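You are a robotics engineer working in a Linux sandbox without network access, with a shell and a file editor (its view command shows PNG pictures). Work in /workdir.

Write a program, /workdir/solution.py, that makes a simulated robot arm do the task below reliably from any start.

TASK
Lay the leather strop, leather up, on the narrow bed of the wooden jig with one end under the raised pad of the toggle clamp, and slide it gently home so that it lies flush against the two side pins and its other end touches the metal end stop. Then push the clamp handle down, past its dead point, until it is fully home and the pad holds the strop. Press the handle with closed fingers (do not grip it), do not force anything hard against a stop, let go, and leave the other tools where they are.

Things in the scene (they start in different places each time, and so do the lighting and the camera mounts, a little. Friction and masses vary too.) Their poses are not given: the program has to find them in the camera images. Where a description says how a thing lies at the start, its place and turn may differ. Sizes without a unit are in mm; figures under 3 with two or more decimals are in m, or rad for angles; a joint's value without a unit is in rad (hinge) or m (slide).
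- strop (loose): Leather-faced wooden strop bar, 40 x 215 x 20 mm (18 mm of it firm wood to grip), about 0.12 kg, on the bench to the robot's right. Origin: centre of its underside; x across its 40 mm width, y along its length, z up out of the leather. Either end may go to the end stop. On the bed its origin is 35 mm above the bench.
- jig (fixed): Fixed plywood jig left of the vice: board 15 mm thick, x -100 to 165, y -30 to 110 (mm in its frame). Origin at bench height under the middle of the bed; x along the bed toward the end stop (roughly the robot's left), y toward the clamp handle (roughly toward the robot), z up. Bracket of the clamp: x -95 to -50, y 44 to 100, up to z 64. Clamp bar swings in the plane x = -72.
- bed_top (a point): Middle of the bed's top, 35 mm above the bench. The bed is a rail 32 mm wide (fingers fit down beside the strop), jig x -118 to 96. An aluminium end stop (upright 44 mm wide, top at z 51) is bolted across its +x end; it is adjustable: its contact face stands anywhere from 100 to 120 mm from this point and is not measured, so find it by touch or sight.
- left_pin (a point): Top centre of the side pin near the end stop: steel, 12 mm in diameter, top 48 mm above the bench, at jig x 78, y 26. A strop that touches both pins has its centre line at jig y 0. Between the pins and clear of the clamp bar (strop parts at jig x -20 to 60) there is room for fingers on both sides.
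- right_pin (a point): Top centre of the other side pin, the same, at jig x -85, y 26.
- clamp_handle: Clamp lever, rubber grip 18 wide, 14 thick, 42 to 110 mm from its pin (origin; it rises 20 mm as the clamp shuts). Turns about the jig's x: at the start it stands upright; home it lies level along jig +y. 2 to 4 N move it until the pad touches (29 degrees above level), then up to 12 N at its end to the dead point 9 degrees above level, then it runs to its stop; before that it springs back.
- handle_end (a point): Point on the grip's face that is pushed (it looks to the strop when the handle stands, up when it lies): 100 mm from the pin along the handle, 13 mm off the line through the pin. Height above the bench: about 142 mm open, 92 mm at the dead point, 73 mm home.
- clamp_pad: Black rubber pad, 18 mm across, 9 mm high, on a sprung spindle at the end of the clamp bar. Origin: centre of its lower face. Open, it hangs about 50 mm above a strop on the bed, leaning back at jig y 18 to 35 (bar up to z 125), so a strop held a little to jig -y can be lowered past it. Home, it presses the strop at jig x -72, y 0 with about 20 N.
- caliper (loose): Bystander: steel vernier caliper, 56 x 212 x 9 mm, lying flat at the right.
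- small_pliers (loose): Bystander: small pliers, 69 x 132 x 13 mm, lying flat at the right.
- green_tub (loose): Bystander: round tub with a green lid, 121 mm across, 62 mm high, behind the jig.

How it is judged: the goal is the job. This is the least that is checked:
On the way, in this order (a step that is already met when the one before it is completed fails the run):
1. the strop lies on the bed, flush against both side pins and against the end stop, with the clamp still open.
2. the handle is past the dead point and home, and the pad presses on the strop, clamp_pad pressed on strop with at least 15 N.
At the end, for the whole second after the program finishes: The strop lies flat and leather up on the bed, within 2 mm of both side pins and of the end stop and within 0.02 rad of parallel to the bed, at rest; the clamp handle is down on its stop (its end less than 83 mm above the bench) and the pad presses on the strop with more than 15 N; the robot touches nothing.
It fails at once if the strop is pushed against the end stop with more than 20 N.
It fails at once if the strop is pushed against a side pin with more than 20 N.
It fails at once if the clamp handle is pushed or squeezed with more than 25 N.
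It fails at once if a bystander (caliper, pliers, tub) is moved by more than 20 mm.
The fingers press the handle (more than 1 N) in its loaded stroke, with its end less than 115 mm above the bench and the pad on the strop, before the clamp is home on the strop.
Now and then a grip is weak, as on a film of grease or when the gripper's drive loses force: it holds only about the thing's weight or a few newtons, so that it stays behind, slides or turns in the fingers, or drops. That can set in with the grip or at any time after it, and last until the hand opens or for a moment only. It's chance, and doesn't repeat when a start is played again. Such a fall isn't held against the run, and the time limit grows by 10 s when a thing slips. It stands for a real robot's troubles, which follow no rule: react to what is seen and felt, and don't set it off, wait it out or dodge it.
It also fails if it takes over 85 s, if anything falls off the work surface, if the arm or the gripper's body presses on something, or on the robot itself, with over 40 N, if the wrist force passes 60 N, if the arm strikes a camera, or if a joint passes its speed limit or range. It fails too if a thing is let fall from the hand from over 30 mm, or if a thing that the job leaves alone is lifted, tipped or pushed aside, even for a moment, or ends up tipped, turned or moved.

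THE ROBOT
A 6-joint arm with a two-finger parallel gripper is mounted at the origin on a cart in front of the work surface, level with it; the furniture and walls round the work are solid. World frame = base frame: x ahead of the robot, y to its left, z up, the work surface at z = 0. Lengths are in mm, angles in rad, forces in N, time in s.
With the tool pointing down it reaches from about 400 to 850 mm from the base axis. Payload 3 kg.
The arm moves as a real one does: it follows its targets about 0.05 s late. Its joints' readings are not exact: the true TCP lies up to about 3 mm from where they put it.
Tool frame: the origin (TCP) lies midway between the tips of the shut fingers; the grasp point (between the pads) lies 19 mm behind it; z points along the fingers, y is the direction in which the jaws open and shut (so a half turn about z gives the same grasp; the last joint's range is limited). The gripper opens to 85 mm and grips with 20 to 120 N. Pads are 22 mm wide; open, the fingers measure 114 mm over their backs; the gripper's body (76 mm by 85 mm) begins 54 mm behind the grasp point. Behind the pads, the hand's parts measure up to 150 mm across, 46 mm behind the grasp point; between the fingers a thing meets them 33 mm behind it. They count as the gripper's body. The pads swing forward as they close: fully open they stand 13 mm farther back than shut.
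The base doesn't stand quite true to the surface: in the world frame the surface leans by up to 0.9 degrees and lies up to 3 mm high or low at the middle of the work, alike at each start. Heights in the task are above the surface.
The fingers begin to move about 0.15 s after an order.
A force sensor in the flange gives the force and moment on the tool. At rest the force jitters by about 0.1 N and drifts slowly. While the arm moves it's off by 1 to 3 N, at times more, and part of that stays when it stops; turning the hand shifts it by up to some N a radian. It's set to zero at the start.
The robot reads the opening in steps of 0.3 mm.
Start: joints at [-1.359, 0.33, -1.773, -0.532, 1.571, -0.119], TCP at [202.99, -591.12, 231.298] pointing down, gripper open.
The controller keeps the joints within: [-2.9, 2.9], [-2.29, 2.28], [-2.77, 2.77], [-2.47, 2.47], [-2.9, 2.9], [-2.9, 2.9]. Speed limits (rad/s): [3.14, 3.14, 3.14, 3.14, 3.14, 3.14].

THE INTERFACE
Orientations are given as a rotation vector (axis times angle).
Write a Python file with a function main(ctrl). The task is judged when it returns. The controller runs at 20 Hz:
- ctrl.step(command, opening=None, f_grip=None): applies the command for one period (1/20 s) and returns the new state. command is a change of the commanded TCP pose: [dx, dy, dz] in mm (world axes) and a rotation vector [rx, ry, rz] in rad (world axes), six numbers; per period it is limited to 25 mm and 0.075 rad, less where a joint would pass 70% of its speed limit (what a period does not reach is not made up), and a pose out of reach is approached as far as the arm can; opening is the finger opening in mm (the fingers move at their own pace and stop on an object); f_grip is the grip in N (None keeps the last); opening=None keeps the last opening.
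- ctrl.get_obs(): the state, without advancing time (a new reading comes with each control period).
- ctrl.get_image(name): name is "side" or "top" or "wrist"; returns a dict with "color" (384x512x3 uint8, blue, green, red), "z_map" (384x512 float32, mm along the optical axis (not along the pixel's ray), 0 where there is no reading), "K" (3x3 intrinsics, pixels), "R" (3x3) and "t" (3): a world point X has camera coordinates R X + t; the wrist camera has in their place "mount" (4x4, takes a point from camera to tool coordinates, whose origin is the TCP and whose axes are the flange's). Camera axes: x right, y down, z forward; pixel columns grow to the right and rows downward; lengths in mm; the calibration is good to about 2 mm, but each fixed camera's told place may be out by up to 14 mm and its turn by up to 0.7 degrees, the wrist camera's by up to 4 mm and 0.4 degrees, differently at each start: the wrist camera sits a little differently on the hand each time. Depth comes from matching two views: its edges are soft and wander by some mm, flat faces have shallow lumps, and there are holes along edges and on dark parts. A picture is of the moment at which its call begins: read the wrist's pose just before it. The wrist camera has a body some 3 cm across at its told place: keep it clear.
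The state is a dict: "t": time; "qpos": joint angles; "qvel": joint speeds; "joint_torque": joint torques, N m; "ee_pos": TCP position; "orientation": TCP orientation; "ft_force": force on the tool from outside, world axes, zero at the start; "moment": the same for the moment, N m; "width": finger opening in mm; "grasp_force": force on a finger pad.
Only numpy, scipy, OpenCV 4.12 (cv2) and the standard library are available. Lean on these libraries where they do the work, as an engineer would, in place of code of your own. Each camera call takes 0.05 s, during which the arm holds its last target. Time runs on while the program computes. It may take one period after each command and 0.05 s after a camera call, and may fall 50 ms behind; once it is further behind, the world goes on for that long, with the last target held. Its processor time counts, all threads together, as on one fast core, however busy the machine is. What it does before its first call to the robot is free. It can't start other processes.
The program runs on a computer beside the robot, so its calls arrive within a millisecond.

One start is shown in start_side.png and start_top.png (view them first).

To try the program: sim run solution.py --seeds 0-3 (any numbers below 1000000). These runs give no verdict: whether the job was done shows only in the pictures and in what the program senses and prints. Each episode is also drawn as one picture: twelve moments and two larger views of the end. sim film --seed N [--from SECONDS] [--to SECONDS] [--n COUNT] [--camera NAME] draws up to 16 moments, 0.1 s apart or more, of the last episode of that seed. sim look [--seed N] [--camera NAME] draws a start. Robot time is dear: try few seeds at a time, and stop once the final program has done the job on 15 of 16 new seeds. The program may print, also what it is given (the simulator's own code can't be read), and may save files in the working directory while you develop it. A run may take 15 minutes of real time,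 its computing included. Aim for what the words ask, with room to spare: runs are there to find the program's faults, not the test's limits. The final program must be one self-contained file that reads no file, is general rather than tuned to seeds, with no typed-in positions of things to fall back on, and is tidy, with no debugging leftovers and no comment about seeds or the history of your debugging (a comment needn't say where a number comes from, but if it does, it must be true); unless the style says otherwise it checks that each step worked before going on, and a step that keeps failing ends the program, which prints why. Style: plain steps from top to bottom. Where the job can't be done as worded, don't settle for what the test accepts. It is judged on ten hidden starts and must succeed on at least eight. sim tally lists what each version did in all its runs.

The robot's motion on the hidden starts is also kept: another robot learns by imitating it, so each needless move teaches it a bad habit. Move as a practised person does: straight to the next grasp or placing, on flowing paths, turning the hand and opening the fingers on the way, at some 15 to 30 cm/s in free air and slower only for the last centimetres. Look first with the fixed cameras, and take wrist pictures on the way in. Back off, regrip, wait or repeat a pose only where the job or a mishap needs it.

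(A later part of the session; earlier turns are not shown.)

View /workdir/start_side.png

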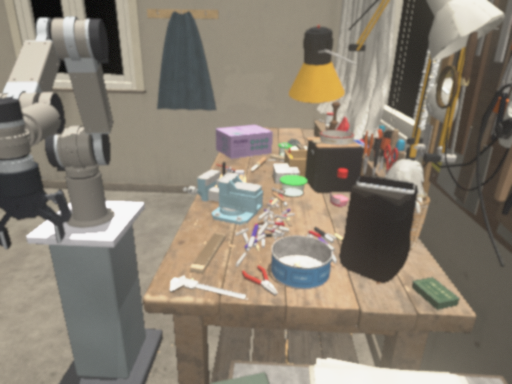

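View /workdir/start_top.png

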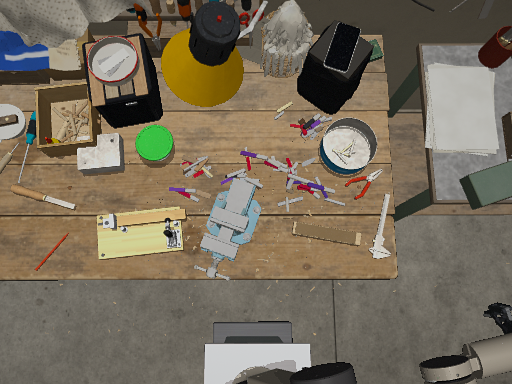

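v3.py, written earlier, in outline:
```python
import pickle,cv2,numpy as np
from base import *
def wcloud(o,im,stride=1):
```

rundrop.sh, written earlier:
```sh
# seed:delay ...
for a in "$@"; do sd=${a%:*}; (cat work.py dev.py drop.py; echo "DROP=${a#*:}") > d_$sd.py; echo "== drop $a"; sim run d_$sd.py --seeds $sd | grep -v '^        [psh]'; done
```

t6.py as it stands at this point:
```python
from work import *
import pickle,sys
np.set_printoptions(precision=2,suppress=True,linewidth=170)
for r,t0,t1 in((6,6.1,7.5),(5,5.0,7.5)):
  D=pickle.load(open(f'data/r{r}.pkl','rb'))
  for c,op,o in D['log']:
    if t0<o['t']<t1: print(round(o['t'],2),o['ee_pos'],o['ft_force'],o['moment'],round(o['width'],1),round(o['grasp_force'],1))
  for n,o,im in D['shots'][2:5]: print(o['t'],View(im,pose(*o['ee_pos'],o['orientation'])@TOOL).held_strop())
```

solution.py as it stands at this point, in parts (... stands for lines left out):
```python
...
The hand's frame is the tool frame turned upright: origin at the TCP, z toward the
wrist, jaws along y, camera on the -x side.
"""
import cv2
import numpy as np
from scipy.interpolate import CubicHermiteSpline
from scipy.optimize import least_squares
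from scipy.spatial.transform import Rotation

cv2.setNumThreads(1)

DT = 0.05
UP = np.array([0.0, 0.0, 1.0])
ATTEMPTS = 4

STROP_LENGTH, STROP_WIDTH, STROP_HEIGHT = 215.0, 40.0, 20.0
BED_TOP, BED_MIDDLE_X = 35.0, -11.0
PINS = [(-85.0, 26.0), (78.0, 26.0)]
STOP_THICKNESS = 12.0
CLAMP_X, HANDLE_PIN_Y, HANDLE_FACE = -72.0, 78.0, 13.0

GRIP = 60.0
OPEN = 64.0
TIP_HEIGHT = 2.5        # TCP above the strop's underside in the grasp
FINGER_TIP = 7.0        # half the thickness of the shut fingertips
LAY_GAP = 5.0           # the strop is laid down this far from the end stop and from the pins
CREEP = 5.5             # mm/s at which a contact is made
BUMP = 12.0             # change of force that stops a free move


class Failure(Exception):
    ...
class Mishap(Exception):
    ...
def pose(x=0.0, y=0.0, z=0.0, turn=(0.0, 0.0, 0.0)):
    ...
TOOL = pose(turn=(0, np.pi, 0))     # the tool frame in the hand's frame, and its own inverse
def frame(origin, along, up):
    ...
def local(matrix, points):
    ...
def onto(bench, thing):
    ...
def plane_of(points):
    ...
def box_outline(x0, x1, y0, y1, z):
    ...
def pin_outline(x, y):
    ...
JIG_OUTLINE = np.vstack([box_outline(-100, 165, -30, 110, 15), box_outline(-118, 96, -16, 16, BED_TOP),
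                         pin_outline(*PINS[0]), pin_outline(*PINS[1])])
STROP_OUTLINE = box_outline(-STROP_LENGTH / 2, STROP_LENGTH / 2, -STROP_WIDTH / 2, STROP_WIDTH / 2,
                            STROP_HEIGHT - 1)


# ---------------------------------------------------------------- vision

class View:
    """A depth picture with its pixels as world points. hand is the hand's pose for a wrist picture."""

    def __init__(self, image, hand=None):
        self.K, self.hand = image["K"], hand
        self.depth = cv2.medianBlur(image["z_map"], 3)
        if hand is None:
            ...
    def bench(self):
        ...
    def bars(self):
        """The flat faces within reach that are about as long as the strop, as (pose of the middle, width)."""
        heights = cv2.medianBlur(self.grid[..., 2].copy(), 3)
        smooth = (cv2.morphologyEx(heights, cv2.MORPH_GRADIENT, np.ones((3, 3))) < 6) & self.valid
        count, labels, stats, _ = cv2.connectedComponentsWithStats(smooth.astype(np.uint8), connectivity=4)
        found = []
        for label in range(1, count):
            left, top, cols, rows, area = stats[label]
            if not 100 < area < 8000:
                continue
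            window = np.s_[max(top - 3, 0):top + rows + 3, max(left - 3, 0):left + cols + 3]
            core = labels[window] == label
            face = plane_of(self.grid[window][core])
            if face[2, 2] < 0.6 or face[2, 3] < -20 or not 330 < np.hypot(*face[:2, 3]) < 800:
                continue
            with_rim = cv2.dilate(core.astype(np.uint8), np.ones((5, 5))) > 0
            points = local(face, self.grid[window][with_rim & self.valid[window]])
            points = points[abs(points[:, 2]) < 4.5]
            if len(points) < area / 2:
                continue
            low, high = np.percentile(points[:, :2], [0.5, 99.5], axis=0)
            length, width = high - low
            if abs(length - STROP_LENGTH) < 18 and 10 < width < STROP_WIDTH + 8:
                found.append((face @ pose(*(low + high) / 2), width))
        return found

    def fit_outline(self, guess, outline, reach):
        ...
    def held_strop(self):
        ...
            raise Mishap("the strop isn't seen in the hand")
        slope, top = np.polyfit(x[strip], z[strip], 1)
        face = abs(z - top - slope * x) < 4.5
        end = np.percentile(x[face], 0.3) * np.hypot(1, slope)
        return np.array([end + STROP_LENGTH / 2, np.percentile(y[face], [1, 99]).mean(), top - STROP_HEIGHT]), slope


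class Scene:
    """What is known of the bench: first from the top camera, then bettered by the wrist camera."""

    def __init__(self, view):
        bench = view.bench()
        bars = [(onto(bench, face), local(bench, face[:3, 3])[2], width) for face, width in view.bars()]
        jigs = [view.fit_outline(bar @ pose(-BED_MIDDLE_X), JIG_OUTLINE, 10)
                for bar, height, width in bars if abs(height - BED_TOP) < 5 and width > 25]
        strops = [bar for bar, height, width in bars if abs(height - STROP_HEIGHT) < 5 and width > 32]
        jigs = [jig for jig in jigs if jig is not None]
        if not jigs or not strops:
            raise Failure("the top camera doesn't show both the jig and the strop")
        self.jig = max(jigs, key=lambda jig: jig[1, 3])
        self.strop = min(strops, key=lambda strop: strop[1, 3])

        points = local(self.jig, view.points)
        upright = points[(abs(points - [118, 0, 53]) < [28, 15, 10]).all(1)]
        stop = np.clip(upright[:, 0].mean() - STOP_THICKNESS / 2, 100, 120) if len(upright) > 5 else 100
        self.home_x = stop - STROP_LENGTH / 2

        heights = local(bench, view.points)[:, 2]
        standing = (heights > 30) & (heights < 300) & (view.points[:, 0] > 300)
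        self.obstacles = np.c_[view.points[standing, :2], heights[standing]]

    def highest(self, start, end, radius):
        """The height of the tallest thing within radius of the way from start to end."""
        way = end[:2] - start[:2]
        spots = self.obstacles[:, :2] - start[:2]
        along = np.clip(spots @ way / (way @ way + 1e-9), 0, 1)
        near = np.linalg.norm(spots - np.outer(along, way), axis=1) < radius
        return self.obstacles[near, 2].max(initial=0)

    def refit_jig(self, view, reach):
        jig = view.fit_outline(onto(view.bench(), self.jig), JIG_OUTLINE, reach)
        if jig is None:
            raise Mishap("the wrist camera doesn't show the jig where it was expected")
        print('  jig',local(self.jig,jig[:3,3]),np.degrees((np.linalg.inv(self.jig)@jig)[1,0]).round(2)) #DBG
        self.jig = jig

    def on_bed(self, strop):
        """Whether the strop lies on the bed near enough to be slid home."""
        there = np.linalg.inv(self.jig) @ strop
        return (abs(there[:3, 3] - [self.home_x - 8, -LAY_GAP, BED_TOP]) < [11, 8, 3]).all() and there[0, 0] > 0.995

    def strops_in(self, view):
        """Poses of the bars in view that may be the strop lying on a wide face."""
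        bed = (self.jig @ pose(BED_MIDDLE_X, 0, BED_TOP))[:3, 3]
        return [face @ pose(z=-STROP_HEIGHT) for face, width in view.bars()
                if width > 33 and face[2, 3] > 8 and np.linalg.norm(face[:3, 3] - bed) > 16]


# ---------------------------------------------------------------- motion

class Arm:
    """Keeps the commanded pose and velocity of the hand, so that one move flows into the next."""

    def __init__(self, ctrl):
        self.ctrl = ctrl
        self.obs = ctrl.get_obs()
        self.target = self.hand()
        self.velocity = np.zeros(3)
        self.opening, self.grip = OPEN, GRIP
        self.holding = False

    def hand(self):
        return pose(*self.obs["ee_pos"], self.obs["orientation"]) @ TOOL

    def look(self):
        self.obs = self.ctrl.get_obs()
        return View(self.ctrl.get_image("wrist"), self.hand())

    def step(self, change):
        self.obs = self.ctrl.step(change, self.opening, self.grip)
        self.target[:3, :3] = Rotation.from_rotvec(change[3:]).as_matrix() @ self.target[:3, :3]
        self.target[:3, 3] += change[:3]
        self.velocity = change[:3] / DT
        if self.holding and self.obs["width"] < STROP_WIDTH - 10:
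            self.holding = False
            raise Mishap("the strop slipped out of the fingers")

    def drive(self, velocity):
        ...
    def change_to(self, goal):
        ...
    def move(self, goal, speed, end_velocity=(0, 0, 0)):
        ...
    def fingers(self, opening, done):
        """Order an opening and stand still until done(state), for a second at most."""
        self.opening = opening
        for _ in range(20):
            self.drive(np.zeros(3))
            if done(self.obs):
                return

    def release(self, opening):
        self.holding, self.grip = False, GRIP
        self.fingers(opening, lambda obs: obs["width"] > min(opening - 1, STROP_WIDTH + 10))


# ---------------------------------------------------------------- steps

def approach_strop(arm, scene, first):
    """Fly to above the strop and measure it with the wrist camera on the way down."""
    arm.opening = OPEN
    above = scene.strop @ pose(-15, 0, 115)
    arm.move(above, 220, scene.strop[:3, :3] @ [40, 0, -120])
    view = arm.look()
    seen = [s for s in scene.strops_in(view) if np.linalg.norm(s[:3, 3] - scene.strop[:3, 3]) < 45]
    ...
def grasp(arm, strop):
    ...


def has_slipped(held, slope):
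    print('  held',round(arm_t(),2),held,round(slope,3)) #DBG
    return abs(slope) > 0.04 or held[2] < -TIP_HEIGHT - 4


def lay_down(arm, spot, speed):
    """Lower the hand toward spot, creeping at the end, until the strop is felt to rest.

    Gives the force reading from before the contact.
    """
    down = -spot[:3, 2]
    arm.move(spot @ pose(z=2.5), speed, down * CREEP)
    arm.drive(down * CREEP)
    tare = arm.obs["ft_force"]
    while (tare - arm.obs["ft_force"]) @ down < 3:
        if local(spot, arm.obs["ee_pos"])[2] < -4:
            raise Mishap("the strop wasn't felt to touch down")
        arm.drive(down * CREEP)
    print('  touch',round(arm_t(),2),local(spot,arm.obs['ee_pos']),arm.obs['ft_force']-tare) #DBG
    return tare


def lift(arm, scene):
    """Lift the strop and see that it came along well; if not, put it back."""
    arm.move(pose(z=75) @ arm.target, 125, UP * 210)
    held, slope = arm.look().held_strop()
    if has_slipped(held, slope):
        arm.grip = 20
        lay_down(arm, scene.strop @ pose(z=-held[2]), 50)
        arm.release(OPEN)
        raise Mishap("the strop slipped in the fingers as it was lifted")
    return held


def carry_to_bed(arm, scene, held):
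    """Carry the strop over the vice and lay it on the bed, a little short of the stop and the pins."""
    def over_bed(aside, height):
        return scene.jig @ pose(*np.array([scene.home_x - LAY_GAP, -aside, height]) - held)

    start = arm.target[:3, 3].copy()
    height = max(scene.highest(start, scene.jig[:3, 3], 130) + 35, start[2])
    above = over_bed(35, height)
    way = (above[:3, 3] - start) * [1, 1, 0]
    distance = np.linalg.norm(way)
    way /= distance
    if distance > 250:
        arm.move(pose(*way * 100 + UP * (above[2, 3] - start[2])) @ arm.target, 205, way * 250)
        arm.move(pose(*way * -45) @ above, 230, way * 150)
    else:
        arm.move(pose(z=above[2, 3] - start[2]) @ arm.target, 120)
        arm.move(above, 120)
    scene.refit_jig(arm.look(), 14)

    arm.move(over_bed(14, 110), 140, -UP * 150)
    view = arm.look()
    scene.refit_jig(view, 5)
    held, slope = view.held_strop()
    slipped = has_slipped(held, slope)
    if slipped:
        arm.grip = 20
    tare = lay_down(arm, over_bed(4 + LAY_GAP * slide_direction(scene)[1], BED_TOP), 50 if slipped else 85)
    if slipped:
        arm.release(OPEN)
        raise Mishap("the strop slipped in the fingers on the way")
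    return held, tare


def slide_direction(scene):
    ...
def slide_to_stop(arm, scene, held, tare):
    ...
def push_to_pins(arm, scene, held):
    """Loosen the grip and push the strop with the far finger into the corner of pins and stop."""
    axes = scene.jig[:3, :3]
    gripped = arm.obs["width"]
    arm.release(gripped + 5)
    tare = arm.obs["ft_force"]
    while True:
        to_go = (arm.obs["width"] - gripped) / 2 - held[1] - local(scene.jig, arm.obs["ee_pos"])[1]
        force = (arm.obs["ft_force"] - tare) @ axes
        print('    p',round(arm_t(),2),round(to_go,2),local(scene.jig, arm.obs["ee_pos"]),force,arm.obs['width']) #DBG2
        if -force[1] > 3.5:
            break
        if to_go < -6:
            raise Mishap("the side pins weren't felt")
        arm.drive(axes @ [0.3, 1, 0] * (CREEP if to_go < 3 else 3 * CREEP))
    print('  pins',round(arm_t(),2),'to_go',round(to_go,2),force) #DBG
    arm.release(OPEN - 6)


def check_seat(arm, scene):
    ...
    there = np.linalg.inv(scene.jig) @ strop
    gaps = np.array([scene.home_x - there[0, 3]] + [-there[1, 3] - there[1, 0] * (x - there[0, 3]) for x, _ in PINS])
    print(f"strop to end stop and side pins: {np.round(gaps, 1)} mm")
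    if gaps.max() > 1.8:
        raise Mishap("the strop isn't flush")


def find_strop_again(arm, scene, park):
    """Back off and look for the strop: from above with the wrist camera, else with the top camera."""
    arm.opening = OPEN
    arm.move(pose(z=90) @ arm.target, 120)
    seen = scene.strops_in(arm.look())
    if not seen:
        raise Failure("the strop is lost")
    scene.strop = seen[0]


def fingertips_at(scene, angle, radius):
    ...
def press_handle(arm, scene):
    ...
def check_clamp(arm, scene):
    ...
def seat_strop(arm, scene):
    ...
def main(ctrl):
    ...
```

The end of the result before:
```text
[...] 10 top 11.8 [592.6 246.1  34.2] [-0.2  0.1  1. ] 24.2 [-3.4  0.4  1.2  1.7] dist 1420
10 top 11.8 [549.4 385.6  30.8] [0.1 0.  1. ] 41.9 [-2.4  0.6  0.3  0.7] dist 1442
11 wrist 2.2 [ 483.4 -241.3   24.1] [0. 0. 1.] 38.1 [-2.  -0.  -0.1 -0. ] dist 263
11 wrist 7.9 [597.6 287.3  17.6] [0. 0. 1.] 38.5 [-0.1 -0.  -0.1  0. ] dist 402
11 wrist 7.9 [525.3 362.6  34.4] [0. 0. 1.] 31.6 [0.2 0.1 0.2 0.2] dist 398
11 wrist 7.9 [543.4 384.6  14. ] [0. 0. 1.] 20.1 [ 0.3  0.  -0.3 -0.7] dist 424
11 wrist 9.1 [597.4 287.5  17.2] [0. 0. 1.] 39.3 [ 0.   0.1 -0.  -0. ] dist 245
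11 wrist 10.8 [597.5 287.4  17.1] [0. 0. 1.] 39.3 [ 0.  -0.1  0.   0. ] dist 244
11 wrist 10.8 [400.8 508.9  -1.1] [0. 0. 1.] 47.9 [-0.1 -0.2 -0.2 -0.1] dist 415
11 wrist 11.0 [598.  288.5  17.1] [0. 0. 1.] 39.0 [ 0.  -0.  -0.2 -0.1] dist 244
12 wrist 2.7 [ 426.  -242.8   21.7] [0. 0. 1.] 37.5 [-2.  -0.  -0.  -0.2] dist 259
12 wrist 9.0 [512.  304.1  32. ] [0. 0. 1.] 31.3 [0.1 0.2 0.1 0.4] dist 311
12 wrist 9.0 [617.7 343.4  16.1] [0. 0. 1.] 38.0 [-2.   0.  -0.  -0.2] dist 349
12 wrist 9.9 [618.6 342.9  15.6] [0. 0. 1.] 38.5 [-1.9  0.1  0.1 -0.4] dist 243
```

```bash
cd /workdir; python3 - <<'E'
s=open('work.py').read()
def rep(a,b):
    global s
    assert s.count(a)==1,a
    s=s.replace(a,b)
def fn(name,nxt,new):
    global s
    a=s.index(name);b=s.index(nxt,a);s=s[:a]+new+s[b:]
rep("from scipy.spatial.transform","from scipy.spatial import cKDTree\nfrom scipy.spatial.transform")
rep("STOP_THICKNESS = 12.0\n","STOP_MIDDLE = 5.0       # how far behind its face the top camera sees the middle of the end stop's upright\n")
rep("STOP_THICKNESS / 2","STOP_MIDDLE")
rep('''        return np.array([end + STROP_LENGTH / 2, middle, top - STROP_HEIGHT]), slope
''','''        return np.array([end + STROP_LENGTH / 2, middle, top - STROP_HEIGHT]), slope

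    def leather_up(self, strop):
        """Whether the strop's upper face steps down at one end, where the leather stops short."""
        points = local(strop @ pose(z=STROP_HEIGHT), self.points)
        x, _, z = points[(abs(points) < [103, 10, 5]).all(1)].T
        z = z - np.polyval(np.polyfit(x[abs(x) < 85], z[abs(x) < 85], 1), x)
        return any(np.median(z[end]) < -1.2 for end in (x < -94, x > 94) if end.any())

    def room_to_grip(self, strop, width):
        """The grasp nearest the strop's middle that nothing in view is in the way of, or None.

        It is given as a shift of the hand from its usual grasp, along the strop and upward.
        """
        in_hand = local(self.hand, self.points)
        own = (in_hand[:, 2] > -10) & (np.hypot(in_hand[:, 0], in_hand[:, 1]) < 90)
        points = local(strop @ pose(z=TIP_HEIGHT), self.points[~own])
        points = points[(points[:, 2] > 0) & (abs(points[:, 1]) < 80)]
        for along in (0, -15, 15, -30, 30, -45, 45, -60, 60, -75, 75):
            for up in (0, 4):
                x, y, z = (points - [along, 0, up]).T
                fingers = (abs(x) < 14) & (abs(abs(y) - width / 2 - 13) < 10) & (z > 0)
                links = (abs(x) < 23) & (abs(y) < width / 2 + 46) & (z > 42)
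                body = (abs(x) < 48) & (abs(y) < width / 2 + 52) & (z > 66)
                camera = (abs(x + 70) < 30) & (abs(y) < 32) & (z > 115)
                if (fingers | links | body | camera).sum() < 6:
                    return along, up
        return None
''')
fn("class Scene","    def highest",'''class Scene:
    """What is known of the bench: first from the top camera, then bettered by the wrist camera."""

    def __init__(self, view):
        bench = view.bench()
        bars = [(face, local(bench, face[:3, 3])[2], width) for face, width in view.bars()]
        jigs = [view.fit_outline(onto(bench, face) @ pose(-BED_MIDDLE_X), JIG_OUTLINE, 10)
                for face, height, width in bars if abs(height - BED_TOP) < 5 and width > 25]
        jigs = [jig for jig in jigs if jig is not None]
        strops = [face for face, height, width in bars if abs(height - STROP_HEIGHT) < 5 and width > 32]
        if not jigs or not strops:
            raise Failure("the top camera doesn't show both the jig and the strop")
        self.jig = max(jigs, key=lambda jig: jig[1, 3])
        strop = min(strops, key=lambda face: face[1, 3])
        self.strop = self.first_place = onto(bench, strop)
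        self.other_bars = np.array([face[:3, 3] for face, _, _ in bars if face is not strop])
        self.top_error = np.zeros(3)

        points = local(self.jig, view.points)
        upright = points[(abs(points - [118, 0, 53]) < [28, 15, 10]).all(1)]
        stop = np.clip(upright[:, 0].mean() - STOP_MIDDLE, 100, 120) if len(upright) > 5 else 100
        self.home_x = stop - STROP_LENGTH / 2

        heights = local(bench, view.points)[:, 2]
        is_strop = (abs(local(strop, view.points)[:, :2]) < [STROP_LENGTH / 2 + 12, STROP_WIDTH / 2 + 12]).all(1)
        uneven = (abs(heights) > 7) & (heights < 300) & (view.points[:, 0] > 300) & ~is_strop
        self.obstacles = np.c_[view.points[uneven, :2], heights[uneven]]

    def correct_top_camera(self, strop):
        """Take the wrist camera's pose of the strop, and shift the rest by the error that it reveals."""
        self.top_error = self.strop[:3, 3] - strop[:3, 3]
        self.strop = self.first_place = strop
        self.jig[:3, 3] -= self.top_error
        self.other_bars -= self.top_error
        self.obstacles[:, :2] -= self.top_error[:2]

''')
fn("    def strops_in","\n\n# ---------------------------------------------------------------- motion",'''    def strops_in(self, view):
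        """The faces in view that may be the strop's, the one that looks most nearly up first.

        Each is given as (pose that the strop would have with the leather there, width of the face).
        """
        bench, found = view.bench(), []
        for face, width in view.bars():
            height = local(bench, face[:3, 3])[2]
            if view.hand is None:
                face[:3, 3] -= self.top_error
            known = (abs(self.other_bars - face[:3, 3]) < [22, 22, 11]).all(1).any()
            if height > 17 and width > 14 and not known:
                found.append((face @ pose(z=-STROP_HEIGHT), STROP_WIDTH if width > 29 else STROP_HEIGHT))
        return sorted(found, key=lambda strop: -strop[0][2, 2])

    def clear_place(self):
        """A bare strip of bench near where the strop first lay, as far as can be from tall things."""
        place = frame(self.first_place[:3, 3], [0, 1, 0], self.first_place[:3, 2])
        shifts = np.mgrid[-120:121:10, -80:81:10].reshape(2, -1).T
        spots = place[:2, 3] + shifts @ place[:2, :2].T
        strips = spots[:, None] + np.linspace(-1, 1, 9)[:, None] * place[:2, 0] * STROP_LENGTH / 2
        beside_strip = cKDTree(self.obstacles[:, :2]).query(strips, k=[4])[0].min((1, 2)) - 45
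        beside_hand = cKDTree(self.obstacles[self.obstacles[:, 2] > 90, :2]).query(spots)[0] - 220
        reach = np.linalg.norm(spots, axis=1) - 460
        return place @ pose(*shifts[np.minimum.reduce([beside_strip, beside_hand, reach]).argmax()])
''')
rep("        self.holding = False\n        self.camera_shift","        self.holding = 0.0          # the width of what is gripped\n        self.camera_shift")
rep('''self.obs["width"] < STROP_WIDTH - 10:
            self.holding = False''','''self.obs["width"] < self.holding - 8:
            self.holding = 0.0''')
fn("    def release","\n\n# ---------------------------------------------------------------- steps",'''    def release(self, room):
        """Open the fingers by room and wait until they are clear of the strop."""
        width, self.holding = self.obs["width"], 0.0
        self.fingers(width + room, lambda obs: obs["width"] > width + min(room - 1, 6))
''')
fn("def fly","def sits_well",'''def fly(arm, scene, goal, end_velocity=(0, 0, 0)):
    """Move the hand to goal: directly if the way is clear, else over what stands in it."""
    start = arm.target[:3, 3]
    radius, margin = (200, 55) if arm.holding else (60, 30)
    clear = scene.highest(start, goal[:3, 3], radius) + margin
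    if np.linalg.norm(start[:2] - goal[:2, 3]) > 40:
        if start[2] < clear:
            arm.move(pose(z=clear - start[2]) @ arm.target, 130)
        if goal[2, 3] < clear:
            arm.move(pose(z=clear - goal[2, 3]) @ goal, 190)
    arm.move(goal, min(220, 80 + np.linalg.norm(arm.change_to(goal)[:3]) / 2), end_velocity)


def approach_strop(arm, scene):
    """Fly to the strop and measure it with the wrist camera on the way down."""
    fly(arm, scene, scene.strop @ pose(-15, 0, 115), scene.strop[:3, :3] @ [40, 0, -120])
    view = arm.look()
    seen = [strop for strop, _ in scene.strops_in(view) if np.linalg.norm(strop[:3, 3] - scene.strop[:3, 3]) < 50]
    if not seen:
        raise Mishap("the wrist camera doesn't show the strop where it was expected")
    print('  strop',seen[0][:3,3],seen[0][:3,3]-scene.strop[:3,3]) #DBG
    scene.correct_top_camera(onto(view.bench(), seen[0]))


def close_on_strop(arm, width=STROP_WIDTH):
    """Grip the strop where the hand is; a grip that feels weak is let go and taken anew."""
    for _ in range(3):
        arm.fingers(0, lambda obs: obs["grasp_force"] > 0.8 * GRIP or obs["width"] < width - 10)
        if abs(arm.obs["width"] - width) > 5:
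            raise Mishap("the fingers didn't close on the strop")
        if arm.obs["grasp_force"] > 0.8 * GRIP:
            arm.holding = width
            return
        print(f"{arm.obs['t']:.1f} s: the grip is weak, taking it anew")
        arm.release(10)
    raise Mishap("the grip stays weak")


def grasp(arm, strop, speed, width=STROP_WIDTH):
    arm.move(strop @ pose(z=TIP_HEIGHT), speed)
    close_on_strop(arm, width)


''')
fn("def lay_down","    except Bump",'''def lay_down(arm, spot, slope=0.0):
    """Lower the hand toward spot, creeping at the end, until the strop is felt to rest.

    A strop that hangs askew is lowered more slowly and turns level as its end meets the ground.
    Gives the force reading from before the contact, or None if no gentle contact was felt.
    """
    droop = min(abs(slope), 0.6) * STROP_LENGTH / 2
    try:
        if abs(slope) > 0.04:
            arm.move(pose(z=5 + droop) @ spot, 85, -UP * 20)
            arm.move(pose(z=1) @ spot, 20, bump=2 * BUMP)
            return None
        arm.move(pose(z=2 + droop) @ spot, 85, -UP * CREEP)
''')
fn('        if local(spot, arm.obs["ee_pos"])[2] > 11',"    print('  touch'",'''        if arm.obs["ee_pos"][2] > spot[2, 3] + 11:
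            raise
        return None
    arm.drive(-UP * CREEP)
    tare = arm.obs["ft_force"]
    while arm.obs["ft_force"][2] < tare[2] + 3:
        if arm.obs["ee_pos"][2] < spot[2, 3] - 3:
            return None
        arm.drive(-UP * CREEP)
''')
rep('''        arm.release(OPEN)
        raise Mishap("the strop slipped in the fingers and was put back")''','''        arm.release(20)
        raise Mishap("the strop slipped in the fingers and was put back")''')
rep("        arm.release(STROP_WIDTH + 10)\n","        arm.release(10)\n")
rep("arm.release(gripped + 5)","arm.release(5)")
rep("arm.release(OPEN - 6)","arm.release(15)")
rep("            if to_go < 3.5:\n","            if -2.5 < to_go < 3.5:\n")
fn("def find_strop_again","def handle_pin_height",'''def find_strop_again(arm, scene):
    """Back off, look for the strop and hover over it. Gives the wrist view, the strop's pose and its width."""
    arm.opening = OPEN
    arm.move(pose(z=85) @ arm.target, 120)
    view = arm.look()
    seen = scene.strops_in(view)
    if not seen:
        fly(arm, scene, arm.park)
        seen = scene.strops_in(View(arm.ctrl.get_image("top")))
    if not seen:
        raise Failure("the strop can't be found")
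    rough = seen[0][0]
    spot = rough[:3, 3].copy()
    spot[2] = max(spot[2] + 85, scene.highest(spot, spot, 100) - 20)
    hover = frame(spot, rough[:3, 0], scene.jig[:3, 2])
    change = arm.change_to(hover)
    if np.linalg.norm(change[:3]) > 30 or np.linalg.norm(change[3:]) > 0.3:
        fly(arm, scene, hover)
        view = arm.look()
        seen = scene.strops_in(view)
    if not seen:
        raise Mishap("the wrist camera doesn't show the strop where it was expected")
    strop, width = seen[0]
    refined = view.fit_outline(strop, STROP_OUTLINE, 12) if width == STROP_WIDTH else None
    print('  found',strop[:3,3],strop[:3,2],width,refined is not None and local(strop,refined[:3,3])) #DBG
    return view, strop if refined is None else refined, width


def move_to_clear_place(arm, scene, place, along, up):
    """Carry the strop to place and let it go there; one that stood on its side is tipped onto a wide face."""
    spot = place @ pose(along, 0, TIP_HEIGHT + up)
    room = 20
    if arm.holding < STROP_WIDTH:
        edge = -STROP_HEIGHT / 2
        spot = place @ pose(along, edge, 0, (np.pi / 4, 0, 0)) @ pose(0, -edge, STROP_HEIGHT + TIP_HEIGHT + up)
        room = 25
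    arm.move(pose(z=60) @ arm.target, 100)
    fly(arm, scene, pose(z=50) @ spot)
    lay_down(arm, spot)
    arm.release(room)
    arm.move(arm.target @ pose(z=30), 60)


def turn_over(arm, strop):
    """Turn the strop end over end: stand it up by one end, swing the hand over that end, lay it down again."""
    def hand_at(x, z, lean):
        return strop @ pose(x, 0, z, (0, np.radians(lean), 0)) @ pose(z=-GRASP_POINT)

    end, above = STROP_LENGTH / 2 - 20, STROP_HEIGHT + 3    # where the grasp point holds the lying strop
    standing, across = STROP_LENGTH / 2 + end, above - STROP_HEIGHT / 2
    arm.move(hand_at(-end, above, -45) @ pose(z=40), 110)
    arm.move(hand_at(-end, above, -45), 60)
    close_on_strop(arm)
    arm.move(hand_at(-end, above + 100, -45), 110, UP * 100)
    arm.move(hand_at(across, standing + 35, 45), 100)
    lay_down(arm, hand_at(across, standing, 45))
    arm.release(14)
    arm.move(hand_at(-across, standing, -60), 100)
    close_on_strop(arm)
    arm.move(hand_at(-across, standing + 35, -60), 70)
    arm.move(hand_at(end, above + 100, 30), 100, -UP * 60)
    lay_down(arm, hand_at(end, above, 30))
    arm.release(20)
    arm.move(arm.target @ pose(z=30), 60)
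    arm.move(strop @ pose(z=45), 120)


def regrasp(arm, scene):
    """Get hold of the strop's middle again, leather up, shifting it and turning it over first if need be."""
    for _ in range(5):
        view, strop, width = find_strop_again(arm, scene)
        leather_up = width == STROP_WIDTH and view.leather_up(strop)
        scene.strop = strop
        if leather_up and scene.on_bed(strop):
            x, y, _ = local(scene.jig, strop[:3, 3])
            grasp(arm, scene.jig @ pose(x, min(y, -PIN_GAP), BED_TOP), 80)
            return
        place = scene.clear_place()
        there = np.linalg.inv(place) @ strop
        print('  leather',leather_up,'place',place[:3,3],there[:3,3],there[0,0].round(3)) #DBG
        if width == STROP_WIDTH and not leather_up and np.linalg.norm(there[:3, 3]) < 35 and there[0, 0] > 0.98:
            print(f"{arm.obs['t']:.1f} s: turning the strop over")
            turn_over(arm, onto(view.bench(), strop))
            continue
        shift = view.room_to_grip(strop, width)
        print('  room',shift) #DBG
        if shift is None:
            raise Failure("the strop lies where the fingers can't get at it")
        along, up = shift
        arm.opening = width + 13
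        arm.move(strop @ pose(along, 0, 50), 100)
        grasp(arm, strop @ pose(along, 0, up), 45, width)
        if leather_up and along == 0:
            return
        print(f"{arm.obs['t']:.1f} s: taking the strop to a clear place")
        move_to_clear_place(arm, scene, place, along, up)
    raise Failure("the strop could not be laid leather up")


def seat_strop(arm, scene):
    """Fetch the strop and bring it home on the bed, picking it up again after a mishap."""
    for attempt in range(ATTEMPTS):
        try:
            if attempt == 0:
                approach_strop(arm, scene)
                grasp(arm, scene.strop, 100)
            else:
                if arm.holding:
                    put_back(arm, scene)
                regrasp(arm, scene)
            if scene.on_bed(scene.strop):
                arm.move(pose(z=8) @ arm.target, 30)
            else:
                lift(arm, scene)
                carry_to_jig(arm, scene)
            held, tare = lay_on_bed(arm, scene)
            slide_to_stop(arm, scene, held, tare)
            push_to_pins(arm, scene)
            check_seat(arm, scene)
            return
        except Mishap as mishap:
            print(f"{arm.obs['t']:.1f} s: {mishap}")
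    raise Failure("the strop could not be seated")


''')
rep('''def regrasp(''','''def put_back(arm, scene):
    """After a mishap with the strop still in the hand: lay it on the bench, however it now sits in the fingers."""
    arm.move(pose(z=60) @ arm.target, 100)
    place = scene.clear_place()
    fly(arm, scene, place @ pose(z=110))
    held, slope = arm.look().held_strop()
    lay_down(arm, place @ pose(*-held), slope)
    arm.release(20)


def regrasp(''')
rep("        self.target = self.hand()\n","        self.target, self.park = self.hand(), self.hand()\n")
rep("FINGER_TIP =","GRASP_POINT = 19.0      # from the TCP up to the middle of the pads\nFINGER_TIP =")
open('work.py','w').write(s)
E
cat > t8.py <<'E'
from work import *
import pickle,sys,time
np.set_printoptions(precision=1,suppress=True,linewidth=200)
for r in (7,8,9,10,11,12):
  D=pickle.load(open(f'data/r{r}.pkl','rb'));sc=Scene(View(D['shots'][0][2]))
  V=lambda n,o,im:View(im,pose(*o['ee_pos'],o['orientation'])@TOOL if n=='wrist' else None)
  v=V(*D['shots'][1]);sc.correct_top_camera(onto(v.bench(),sc.strops_in(v)[0][0]));t=time.time();print(r,'place',sc.clear_place()[:3,3],sc.strop[:3,3],time.time()-t)
  for n,o,im in D['shots'][2:7]:
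    if o['width']<50: continue
    v=V(n,o,im)
    print('  ',n,round(o['t'],1),[(f[:3,3],f[:3,2],w,n=='wrist' and (v.leather_up(f),v.room_to_grip(f,w))) for f,w in sc.strops_in(v)])
E
python3 t8.py
```

```text
7 place [ 440.  -218.1    1.2] [ 410.  -168.1    1. ] 0.03365826606750488
   wrist 6.3 [(array([457. , -35.6,  30.3]), array([-0. , -0.1,  1. ]), 20.0, (False, (0, 0)))]
   top 9.4 []
   wrist 15.1 []
   wrist 15.9 []
8 place [ 462.9 -220.3    4.7] [ 492.9 -230.3    4.7] 0.05151700973510742
   wrist 6.7 []
   top 10.2 [(array([ 501.3, -117.2,    0.8]), array([-0.,  0.,  1.]), 40.0, False)]
   wrist 12.9 [(array([ 502.9, -117.8,    1.8]), array([0., 0., 1.]), 40.0, (False, (0, 4)))]
9 place [ 435.3 -210.5    4.6] [ 435.3 -210.5    4.6] 0.0327305793762207
   wrist 7.0 [(array([634.3, 127.6,  16.7]), array([0.1, 0.4, 0.9]), 40.0, (True, None))]
   wrist 9.4 [(array([635.6, 126. ,  16.6]), array([0.2, 0.5, 0.9]), 40.0, (True, None))]
10 place [ 440.9 -215.9    3.9] [ 450.9 -205.9    3.7] 0.03902697563171387
   wrist 7.5 []
   top 11.8 [(array([597.7, 247.8,  15.9]), array([-0.2,  0.1,  1. ]), 20.0, False)]
11 place [ 433.2 -211.5    4.2] [ 483.2 -241.5    4.2] 0.035744428634643555
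   wrist 7.9 [(array([597.4, 287. ,  -2.4]), array([0., 0., 1.]), 40.0, (False, (15, 4)))]
   wrist 9.1 [(array([597.2, 287.3,  -2.8]), array([0., 0., 1.]), 40.0, (False, None))]
   wrist 10.8 [(array([597.2, 287.2,  -2.9]), array([0., 0., 1.]), 40.0, (False, (75, 4)))]
   wrist 11.0 [(array([597.8, 288.2,  -2.9]), array([0., 0., 1.]), 40.0, (False, None))]
12 place [ 465.9 -222.9    1.4] [ 425.9 -242.9    1.8] 0.0326693058013916
   wrist 9.0 [(array([617.6, 343.4,  -3.9]), array([0., 0., 1.]), 40.0, (True, None))]
   wrist 9.9 [(array([618.5, 342.8,  -4.4]), array([0., 0., 1.]), 40.0, (True, (-30, 4)))]
```

```bash
cd /workdir; cat > t9.py <<'E'
from work import *
import pickle,sys,time
from v3 import scat
out=[]
for r,k in ((8,4),(9,4),(11,4),(12,5)):
  D=pickle.load(open(f'data/r{r}.pkl','rb'));sc=Scene(View(D['shots'][0][2]))
  V=lambda n,o,im:View(im,pose(*o['ee_pos'],o['orientation'])@TOOL if n=='wrist' else None)
  v=V(*D['shots'][1]);sc.correct_top_camera(onto(v.bench(),sc.strops_in(v)[0][0]))
  sh=[s for s in D['shots'] if s[0]=='wrist' and abs(s[1]['t']-{8:12.86,9:9.4,11:9.1,12:9.93}[r])<.05][0]
  v=V(*sh);f,w=sc.strops_in(v)[0];P=local(f@pose(z=2.5),v.points);m=abs(P[:,0])<14;m2=(P[:,2]<90)
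  out.append(np.vstack([scat(P[m,1],P[m,2],P[m,0],(-75,75),(-20,100),(-14,14),3),scat(P[m2,1],P[m2,0],P[m2,2],(-75,75),(-120,120),(-5,40),3)]))
cv2.imwrite('b.png',np.hstack(out))
D=pickle.load(open('data/r10.pkl','rb'));v=V(*D['shots'][3]);h=cv2.medianBlur(v.grid[...,2].copy(),3)
a=(cv2.morphologyEx(h,cv2.MORPH_GRADIENT,np.ones((3,3)))<6);b=abs(h-cv2.blur(h,(3,3)))<.6
cv2.imwrite('a.png',cv2.resize(np.hstack([cv2.applyColorMap(np.clip(h*4,0,255).astype(np.uint8),cv2.COLORMAP_TURBO),np.dstack([a,b,a&b]).astype(np.uint8)*255]),None,fx=3.5,fy=3.5,interpolation=0))
E
python3 t9.py
```

View /workdir/b.png

View /workdir/a.png

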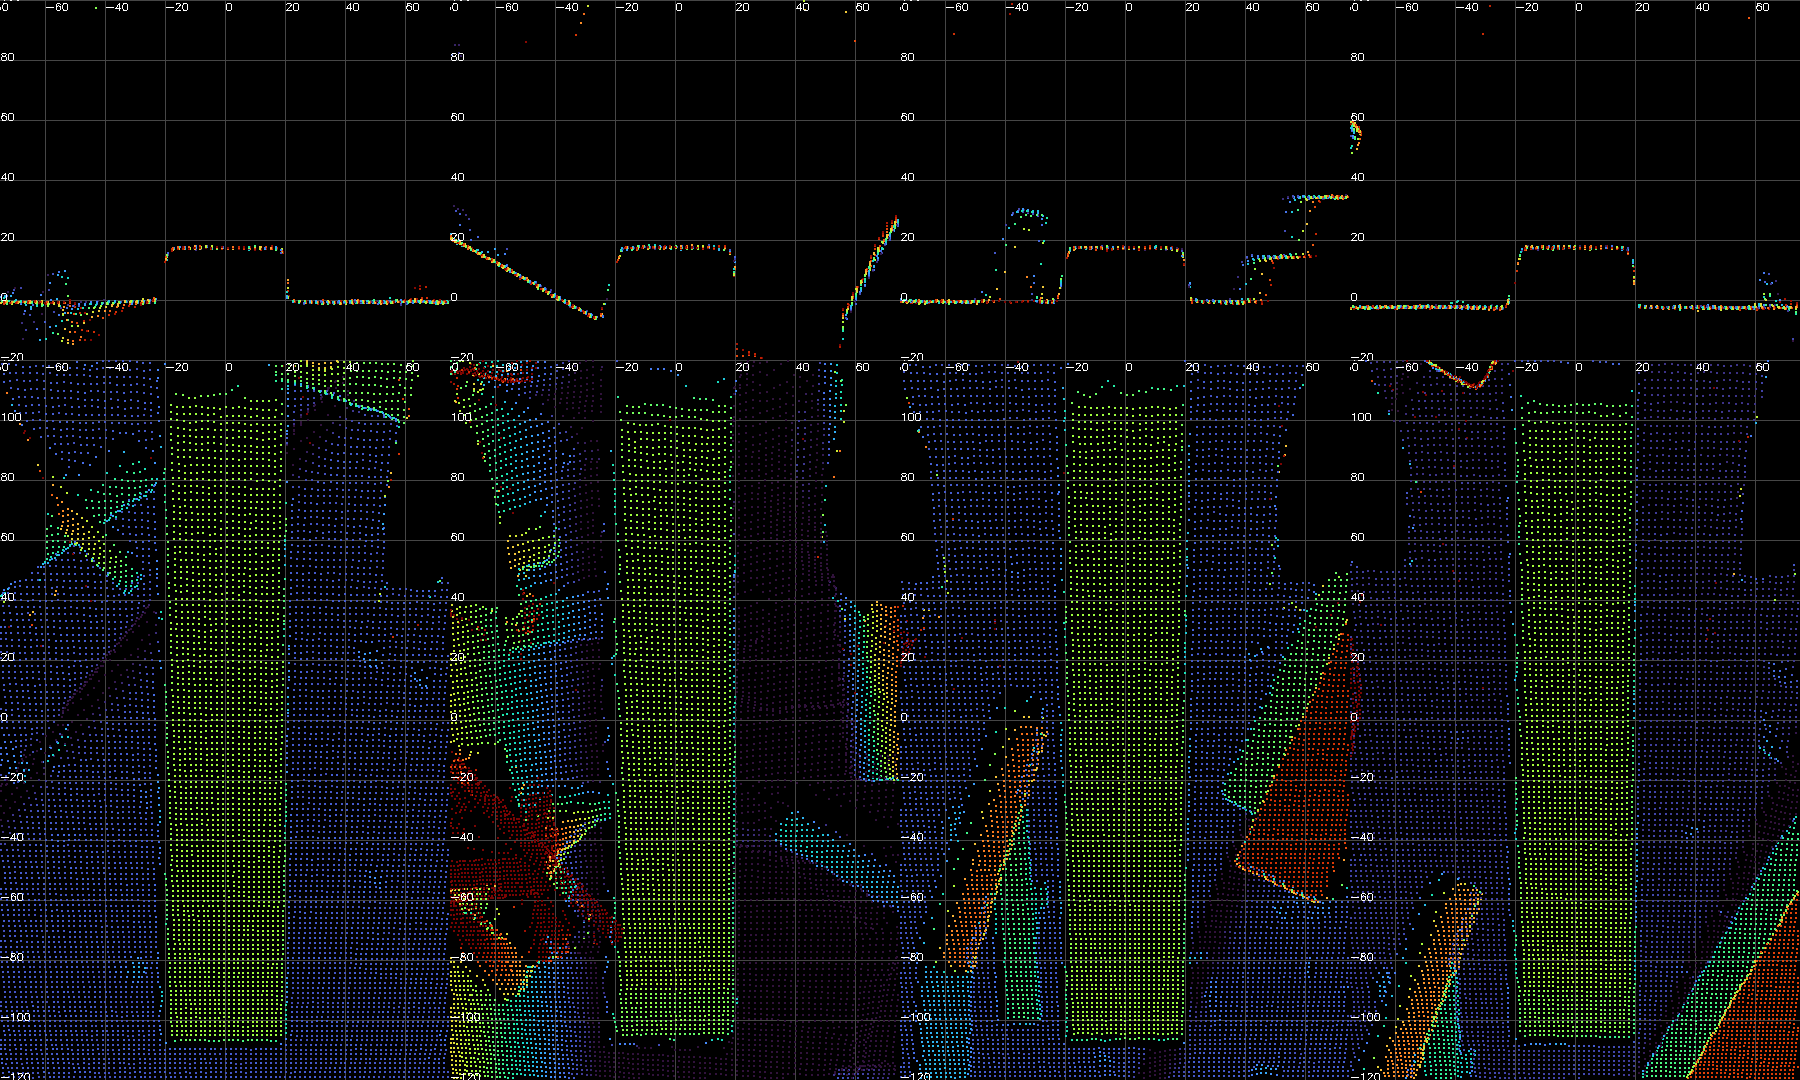

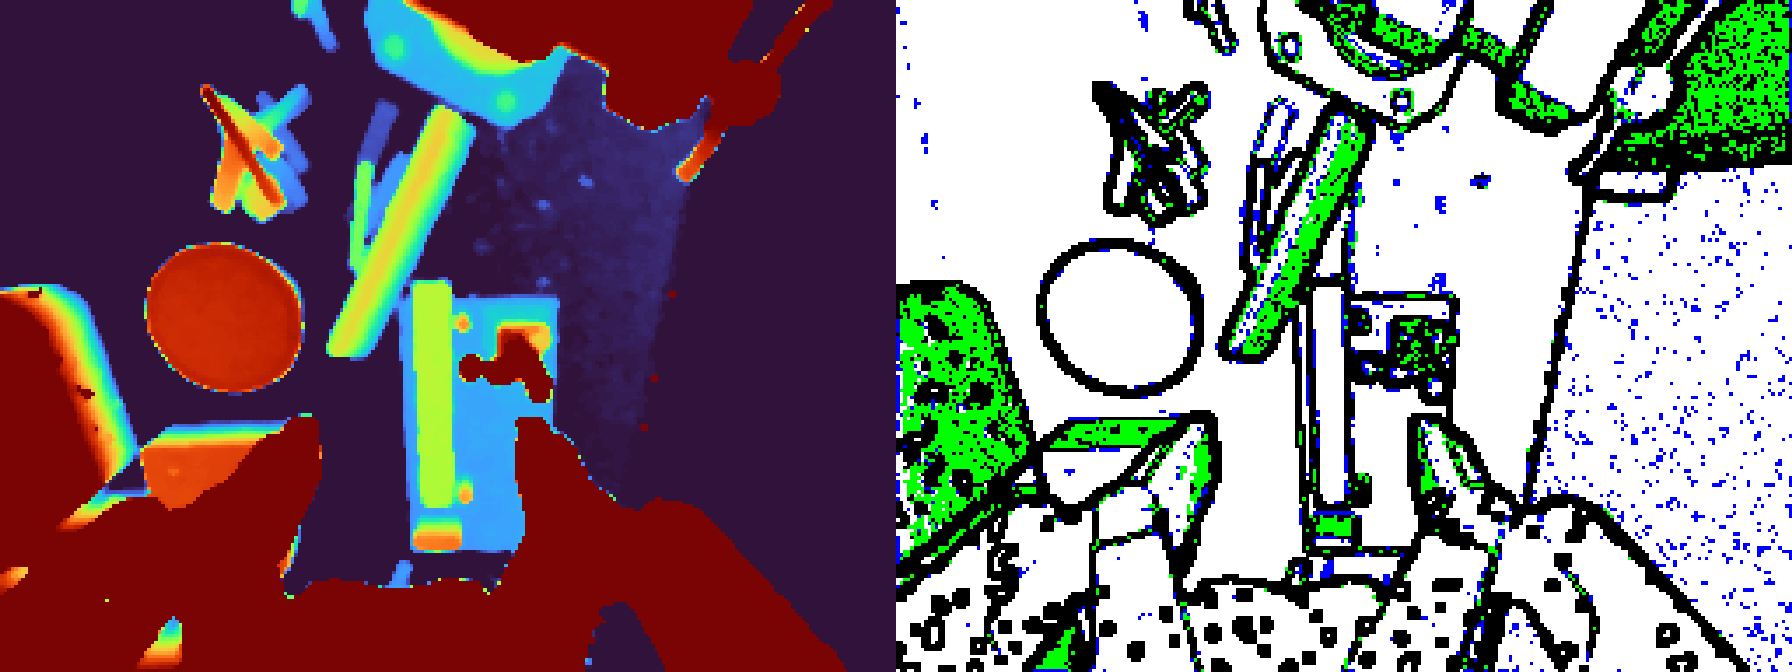

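```bash
cd /workdir; python3 - <<'E'
s=open('work.py').read()
def rep(a,b):
    global s
    assert s.count(a)==1,a
    s=s.replace(a,b)
rep('''        in_hand = local(self.hand, self.points)
        own = (in_hand[:, 2] > -10) & (np.hypot(in_hand[:, 0], in_hand[:, 1]) < 90)
        points = local(strop @ pose(z=TIP_HEIGHT), self.points[~own])
        points = points[(points[:, 2] > 0) & (abs(points[:, 1]) < 80)]
''','''        solid = self.grid[self.valid & (relief(self.grid[..., 2]) < 25)]
        in_hand = local(self.hand, solid)
        own = (in_hand[:, 2] > -10) & (np.hypot(in_hand[:, 0], in_hand[:, 1]) < 90)
        points = local(strop @ pose(z=TIP_HEIGHT), solid[~own])
        points = points[(points[:, 2] > 2) & (abs(points[:, 1]) < 80)]
''')
rep('''                fingers = (abs(x) < 14) & (abs(abs(y) - width / 2 - 13) < 10) & (z > 0)
                links = (abs(x) < 23) & (abs(y) < width / 2 + 46) & (z > 42)
                body = (abs(x) < 48) & (abs(y) < width / 2 + 52) & (z > 66)
''','''                beside = abs(y) - width / 2
                fingers = (abs(x) < 14) & (beside > 4) & (beside < np.where(z > 9, 22, 15)) & (z > 2)
                links = (abs(x) < 23) & (beside < 46) & (z > 42)
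                body = (abs(x) < 48) & (beside < 52) & (z > 66)
''')
rep("(cv2.morphologyEx(heights, cv2.MORPH_GRADIENT, np.ones((3, 3))) < 6)","(relief(heights) < 6)")
rep('''class View:''','''def relief(heights):
    return cv2.morphologyEx(np.ascontiguousarray(heights), cv2.MORPH_GRADIENT, np.ones((3, 3)))


class View:''')
rep("(3, 3))) < 0.6","(3, 3))) < 0.8")
rep("100 < area","70 < area")
rep("for along in (0, -15, 15, -30, 30, -45, 45, -60, 60, -75, 75):","for along in sorted(range(-80, 81, 10), key=abs):")
open('work.py','w').write(s)
E
python3 t8.py; bash rundrop.sh 5:1.2 6:1.7 8:2.5 9:2.9
```

```text
7 place [ 440.  -218.1    1.2] [ 410.  -168.1    1. ] 0.03776073455810547
   wrist 6.3 [(array([456.8, -35.6,  30.3]), array([-0. , -0.1,  1. ]), 20.0, (False, (0, 0)))]
   top 9.4 []
   wrist 15.1 []
   wrist 15.9 []
8 place [ 462.8 -220.3    4.7] [ 492.8 -230.3    4.7] 0.0392451286315918
   wrist 6.7 []
   top 10.2 [(array([ 501.2, -117.2,    0.8]), array([-0.,  0.,  1.]), 40.0, False)]
   wrist 12.9 [(array([ 503. , -117.6,    1.8]), array([0., 0., 1.]), 40.0, (False, (0, 0)))]
9 place [ 435.3 -210.5    4.6] [ 435.3 -210.5    4.6] 0.04423189163208008
   wrist 7.0 [(array([634.5, 127.6,  16.7]), array([0.1, 0.4, 0.9]), 40.0, (True, (30, 4)))]
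   wrist 9.4 [(array([635.6, 126. ,  16.6]), array([0.2, 0.5, 0.9]), 40.0, (True, (40, 4)))]
10 place [ 440.9 -215.9    3.9] [ 450.9 -205.9    3.7] 0.05895662307739258
   wrist 7.5 [(array([594.9, 251.8,  18.5]), array([ 0.2, -0.1,  1. ]), 20.0, (False, (-30, 4)))]
   top 11.8 [(array([597.7, 247.8,  15.9]), array([-0.2,  0.1,  1. ]), 20.0, False)]
11 place [ 433.2 -211.5    4.2] [ 483.2 -241.5    4.2] 0.04517698287963867
   wrist 7.9 [(array([597.4, 287. ,  -2.4]), array([0., 0., 1.]), 40.0, (False, (10, 0)))]
   wrist 9.1 [(array([597.3, 287.3,  -2.8]), array([0., 0., 1.]), 40.0, (False, (10, 0)))]
   wrist 10.8 [(array([597.2, 287.2,  -2.9]), array([0., 0., 1.]), 40.0, (False, (20, 0)))]
   wrist 11.0 [(array([597.8, 288.3,  -2.9]), array([0., 0., 1.]), 40.0, (False, (10, 0)))]
12 place [ 465.9 -222.9    1.4] [ 425.9 -242.9    1.8] 0.03907632827758789
   wrist 9.0 [(array([617.6, 343.4,  -3.9]), array([0., 0., 1.]), 40.0, (True, (0, 0)))]
   wrist 9.9 [(array([618.5, 342.8,  -4.4]), array([0., 0., 1.]), 40.0, (True, (0, 0)))]
== drop 5:1.2
seed 5: ran (20.78 s, 0.13 s of it while the program computed)
  peaks (forces smoothed over 0.04 s; joint_speed as a share of its limit): {'wrist_N': 57.82, 'joint_speed': 0.64}
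  printed:
      strop [ 409.99 -168.12    0.93] [ 0.75 -4.94 10.3 ]
      held 4.38 [ 1.83  1.77 -3.65] 0.002
    5.5 s: the strop slipped out of the fingers
      found [460.96 -35.42  29.97] [ 0.01 -0.09  1.  ] 20.0 False
      leather False place [ 440.   -218.12    1.19] [182.44 -20.68  30.56] 0.952
      room (0, 0)
    9.2 s: taking the strop to a clear place
    13.0 s: the hand bumped into something
    17.4 s: the hand bumped into something
    19.4 s: the hand bumped into something
    stopped: the strop could not be seated
    log 13 t 19.4333
seed 5 drawn, picture: /workdir/pics/film_23_5.png
1 run
== drop 6:1.7
seed 6: ran (55.38 s, 0.12 s of it while the program computed)
  peaks (forces smoothed over 0.04 s; joint_speed as a share of its limit): {'wrist_N': 18.46, 'joint_speed': 0.7}
  printed:
      strop [ 492.76 -230.3     4.57] [-1.33  1.98 -6.41]
      held 4.41 [ 1.29  1.84 -3.02] 0.0
    6.0 s: the strop slipped out of the fingers
      found [ 491.96 -110.48   23.77] [ 0.03 -0.01  1.  ] 20.0 False
      leather False place [ 462.76 -220.3     4.74] [109.69 -29.11  19.95] 0.778
      room (0, 0)
    14.6 s: taking the strop to a clear place
      touch 19.46 [-0.17 -0.65 -0.44] [0.87 1.32 5.93]
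      found [ 487.08 -220.92    2.75] [0.01 0.01 1.  ] 40.0 [0.44 0.08 0.  ]
      leather False place [ 462.76 -220.3     4.74] [ -0.17 -24.24  -1.88] 1.0
    22.0 s: turning the strop over
      touch 28.01 [ 0.44 -0.49 -0.43] [-0.83  1.05  4.25]
      found [ 486.99 -222.55    4.63] [0.01 0.01 1.  ] 40.0 [ 0.24 -0.13  0.  ]
      leather True place [ 462.76 -220.3     4.74] [ -2.   -24.35  -0.02] 1.0
      room (0, 0)
      held 40.66 [ 0.5   0.03 -2.77] 0.0
      jig [ 2.36 -7.12  3.77] -0.89
      jig [ 0.71 -0.38  0.07] 0.05
      touch 45.16 [-0.13 -0.36  0.37] [-0.74 -0.04  5.38]
      held 45.16 [ 0.52  0.08 -2.89] -0.0
      stop 46.36 to_go -0.68 [-9.13 -2.5  15.23]
      pins 47.31 to_go 0.33 [-3.22 -4.21 -1.93]
      jig [0.04 0.03 0.15] -0.13
    gaps seen to the end stop and the side pins: [ 0.5  0.1 -0.2] mm
    handle seen at -1.9 degrees above level
    done: the strop is clamped
    log 14 t 54.0083
seed 6 drawn, picture: /workdir/pics/film_24_6.png
1 run
== drop 8:2.5
seed 8: ran (13.35 s, 0.2 s of it while the program computed)
  peaks (forces smoothed over 0.04 s; joint_speed as a share of its limit): {'wrist_N': 6.59, 'joint_speed': 0.3}
  printed:
      strop [ 450.92 -205.94    3.66] [1.38 3.68 1.19]
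      held 4.45 [ 2.62 -0.47 -3.54] 0.002
    6.9 s: the strop slipped out of the fingers
    stopped: the strop can't be found
    log 15 t 12.05
seed 8 drawn, picture: /workdir/pics/film_25_8.png
1 run
== drop 9:2.9
seed 9: ran (60.4 s, 0.3 s of it while the program computed)
  peaks (forces smoothed over 0.04 s; joint_speed as a share of its limit): {'wrist_N': 13.41, 'joint_speed': 0.56}
  printed:
      strop [ 483.47 -242.31    4.09] [-13.37 -13.09  -0.31]
      held 4.53 [ 4.03  2.29 -3.73] 0.002
    7.3 s: the strop slipped out of the fingers
      found [599.17 293.29  -2.93] [0.01 0.01 1.  ] 40.0 [-0.34  0.01  0.  ]
      leather False place [ 433.47 -212.31    4.27] [ 505.38 -165.54    1.03] 0.792
      room (20, 0)
    11.4 s: taking the strop to a clear place
      touch 18.18 [-0.48 -0.03 -1.26] [-1.    0.52  5.86]
      found [ 433.6  -213.51    2.32] [0.01 0.01 1.  ] 40.0 [0.63 0.08 0.  ]
      leather False place [ 433.47 -212.31    4.27] [-0.54 -0.07 -1.97] 1.0
    20.1 s: turning the strop over
      touch 25.93 [-0.09 -0.61  0.43] [-0.78  0.97  4.63]
      found [ 433.73 -216.06    4.22] [0.01 0.01 1.  ] 40.0 [1.23 0.09 0.  ]
      leather True place [ 433.47 -212.31    4.27] [-2.52 -0.17 -0.1 ] 1.0
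      room (0, 0)
      held 38.58 [ 2.    0.05 -3.25] 0.001
      jig [ 4.85 -0.85  0.78] -0.47
      jig [ 1.47 -0.42  0.09] -0.08
      touch 43.53 [-0.03 -0.2  -0.31] [-1.64 -0.41  3.7 ]
      held 43.53 [ 1.95 -0.07 -3.39] -0.0
      stop 44.38 to_go 0.88 [-5.99 -1.4   4.73]
      pins 45.58 to_go -0.22 [-1.3  -4.73 -1.42]
      jig [ 0.21  0.25 -0.1 ] 0.1
    gaps seen to the end stop and the side pins: [ 1.6 -0.7 -0.6] mm
    46.4 s: the strop isn't flush
      found [523.83 389.07  33.7 ] [0.01 0.02 1.  ] 40.0 [-5.84 -0.03 -0.  ]
      jig [ 0.18 -0.49 -0.09] -0.2
      touch 50.23 [-0.69 -0.22 -0.11] [-1.03 -0.45  4.94]
      held 50.23 [ 1.17 -0.08 -3.13] 0.0
      stop 51.23 to_go 1.28 [-7.77 -2.68  7.23]
      pins 52.23 to_go -0.47 [-0.86 -4.76 -0.77]
      jig [-0.31  0.51  0.11] 0.09
    gaps seen to the end stop and the side pins: [ 0.2 -0.4 -0.9] mm
    handle seen at -3.0 degrees above level
    done: the strop is clamped
    log 16 t 58.9833
seed 9 drawn, picture: /workdir/pics/film_26_9.png
1 run
```

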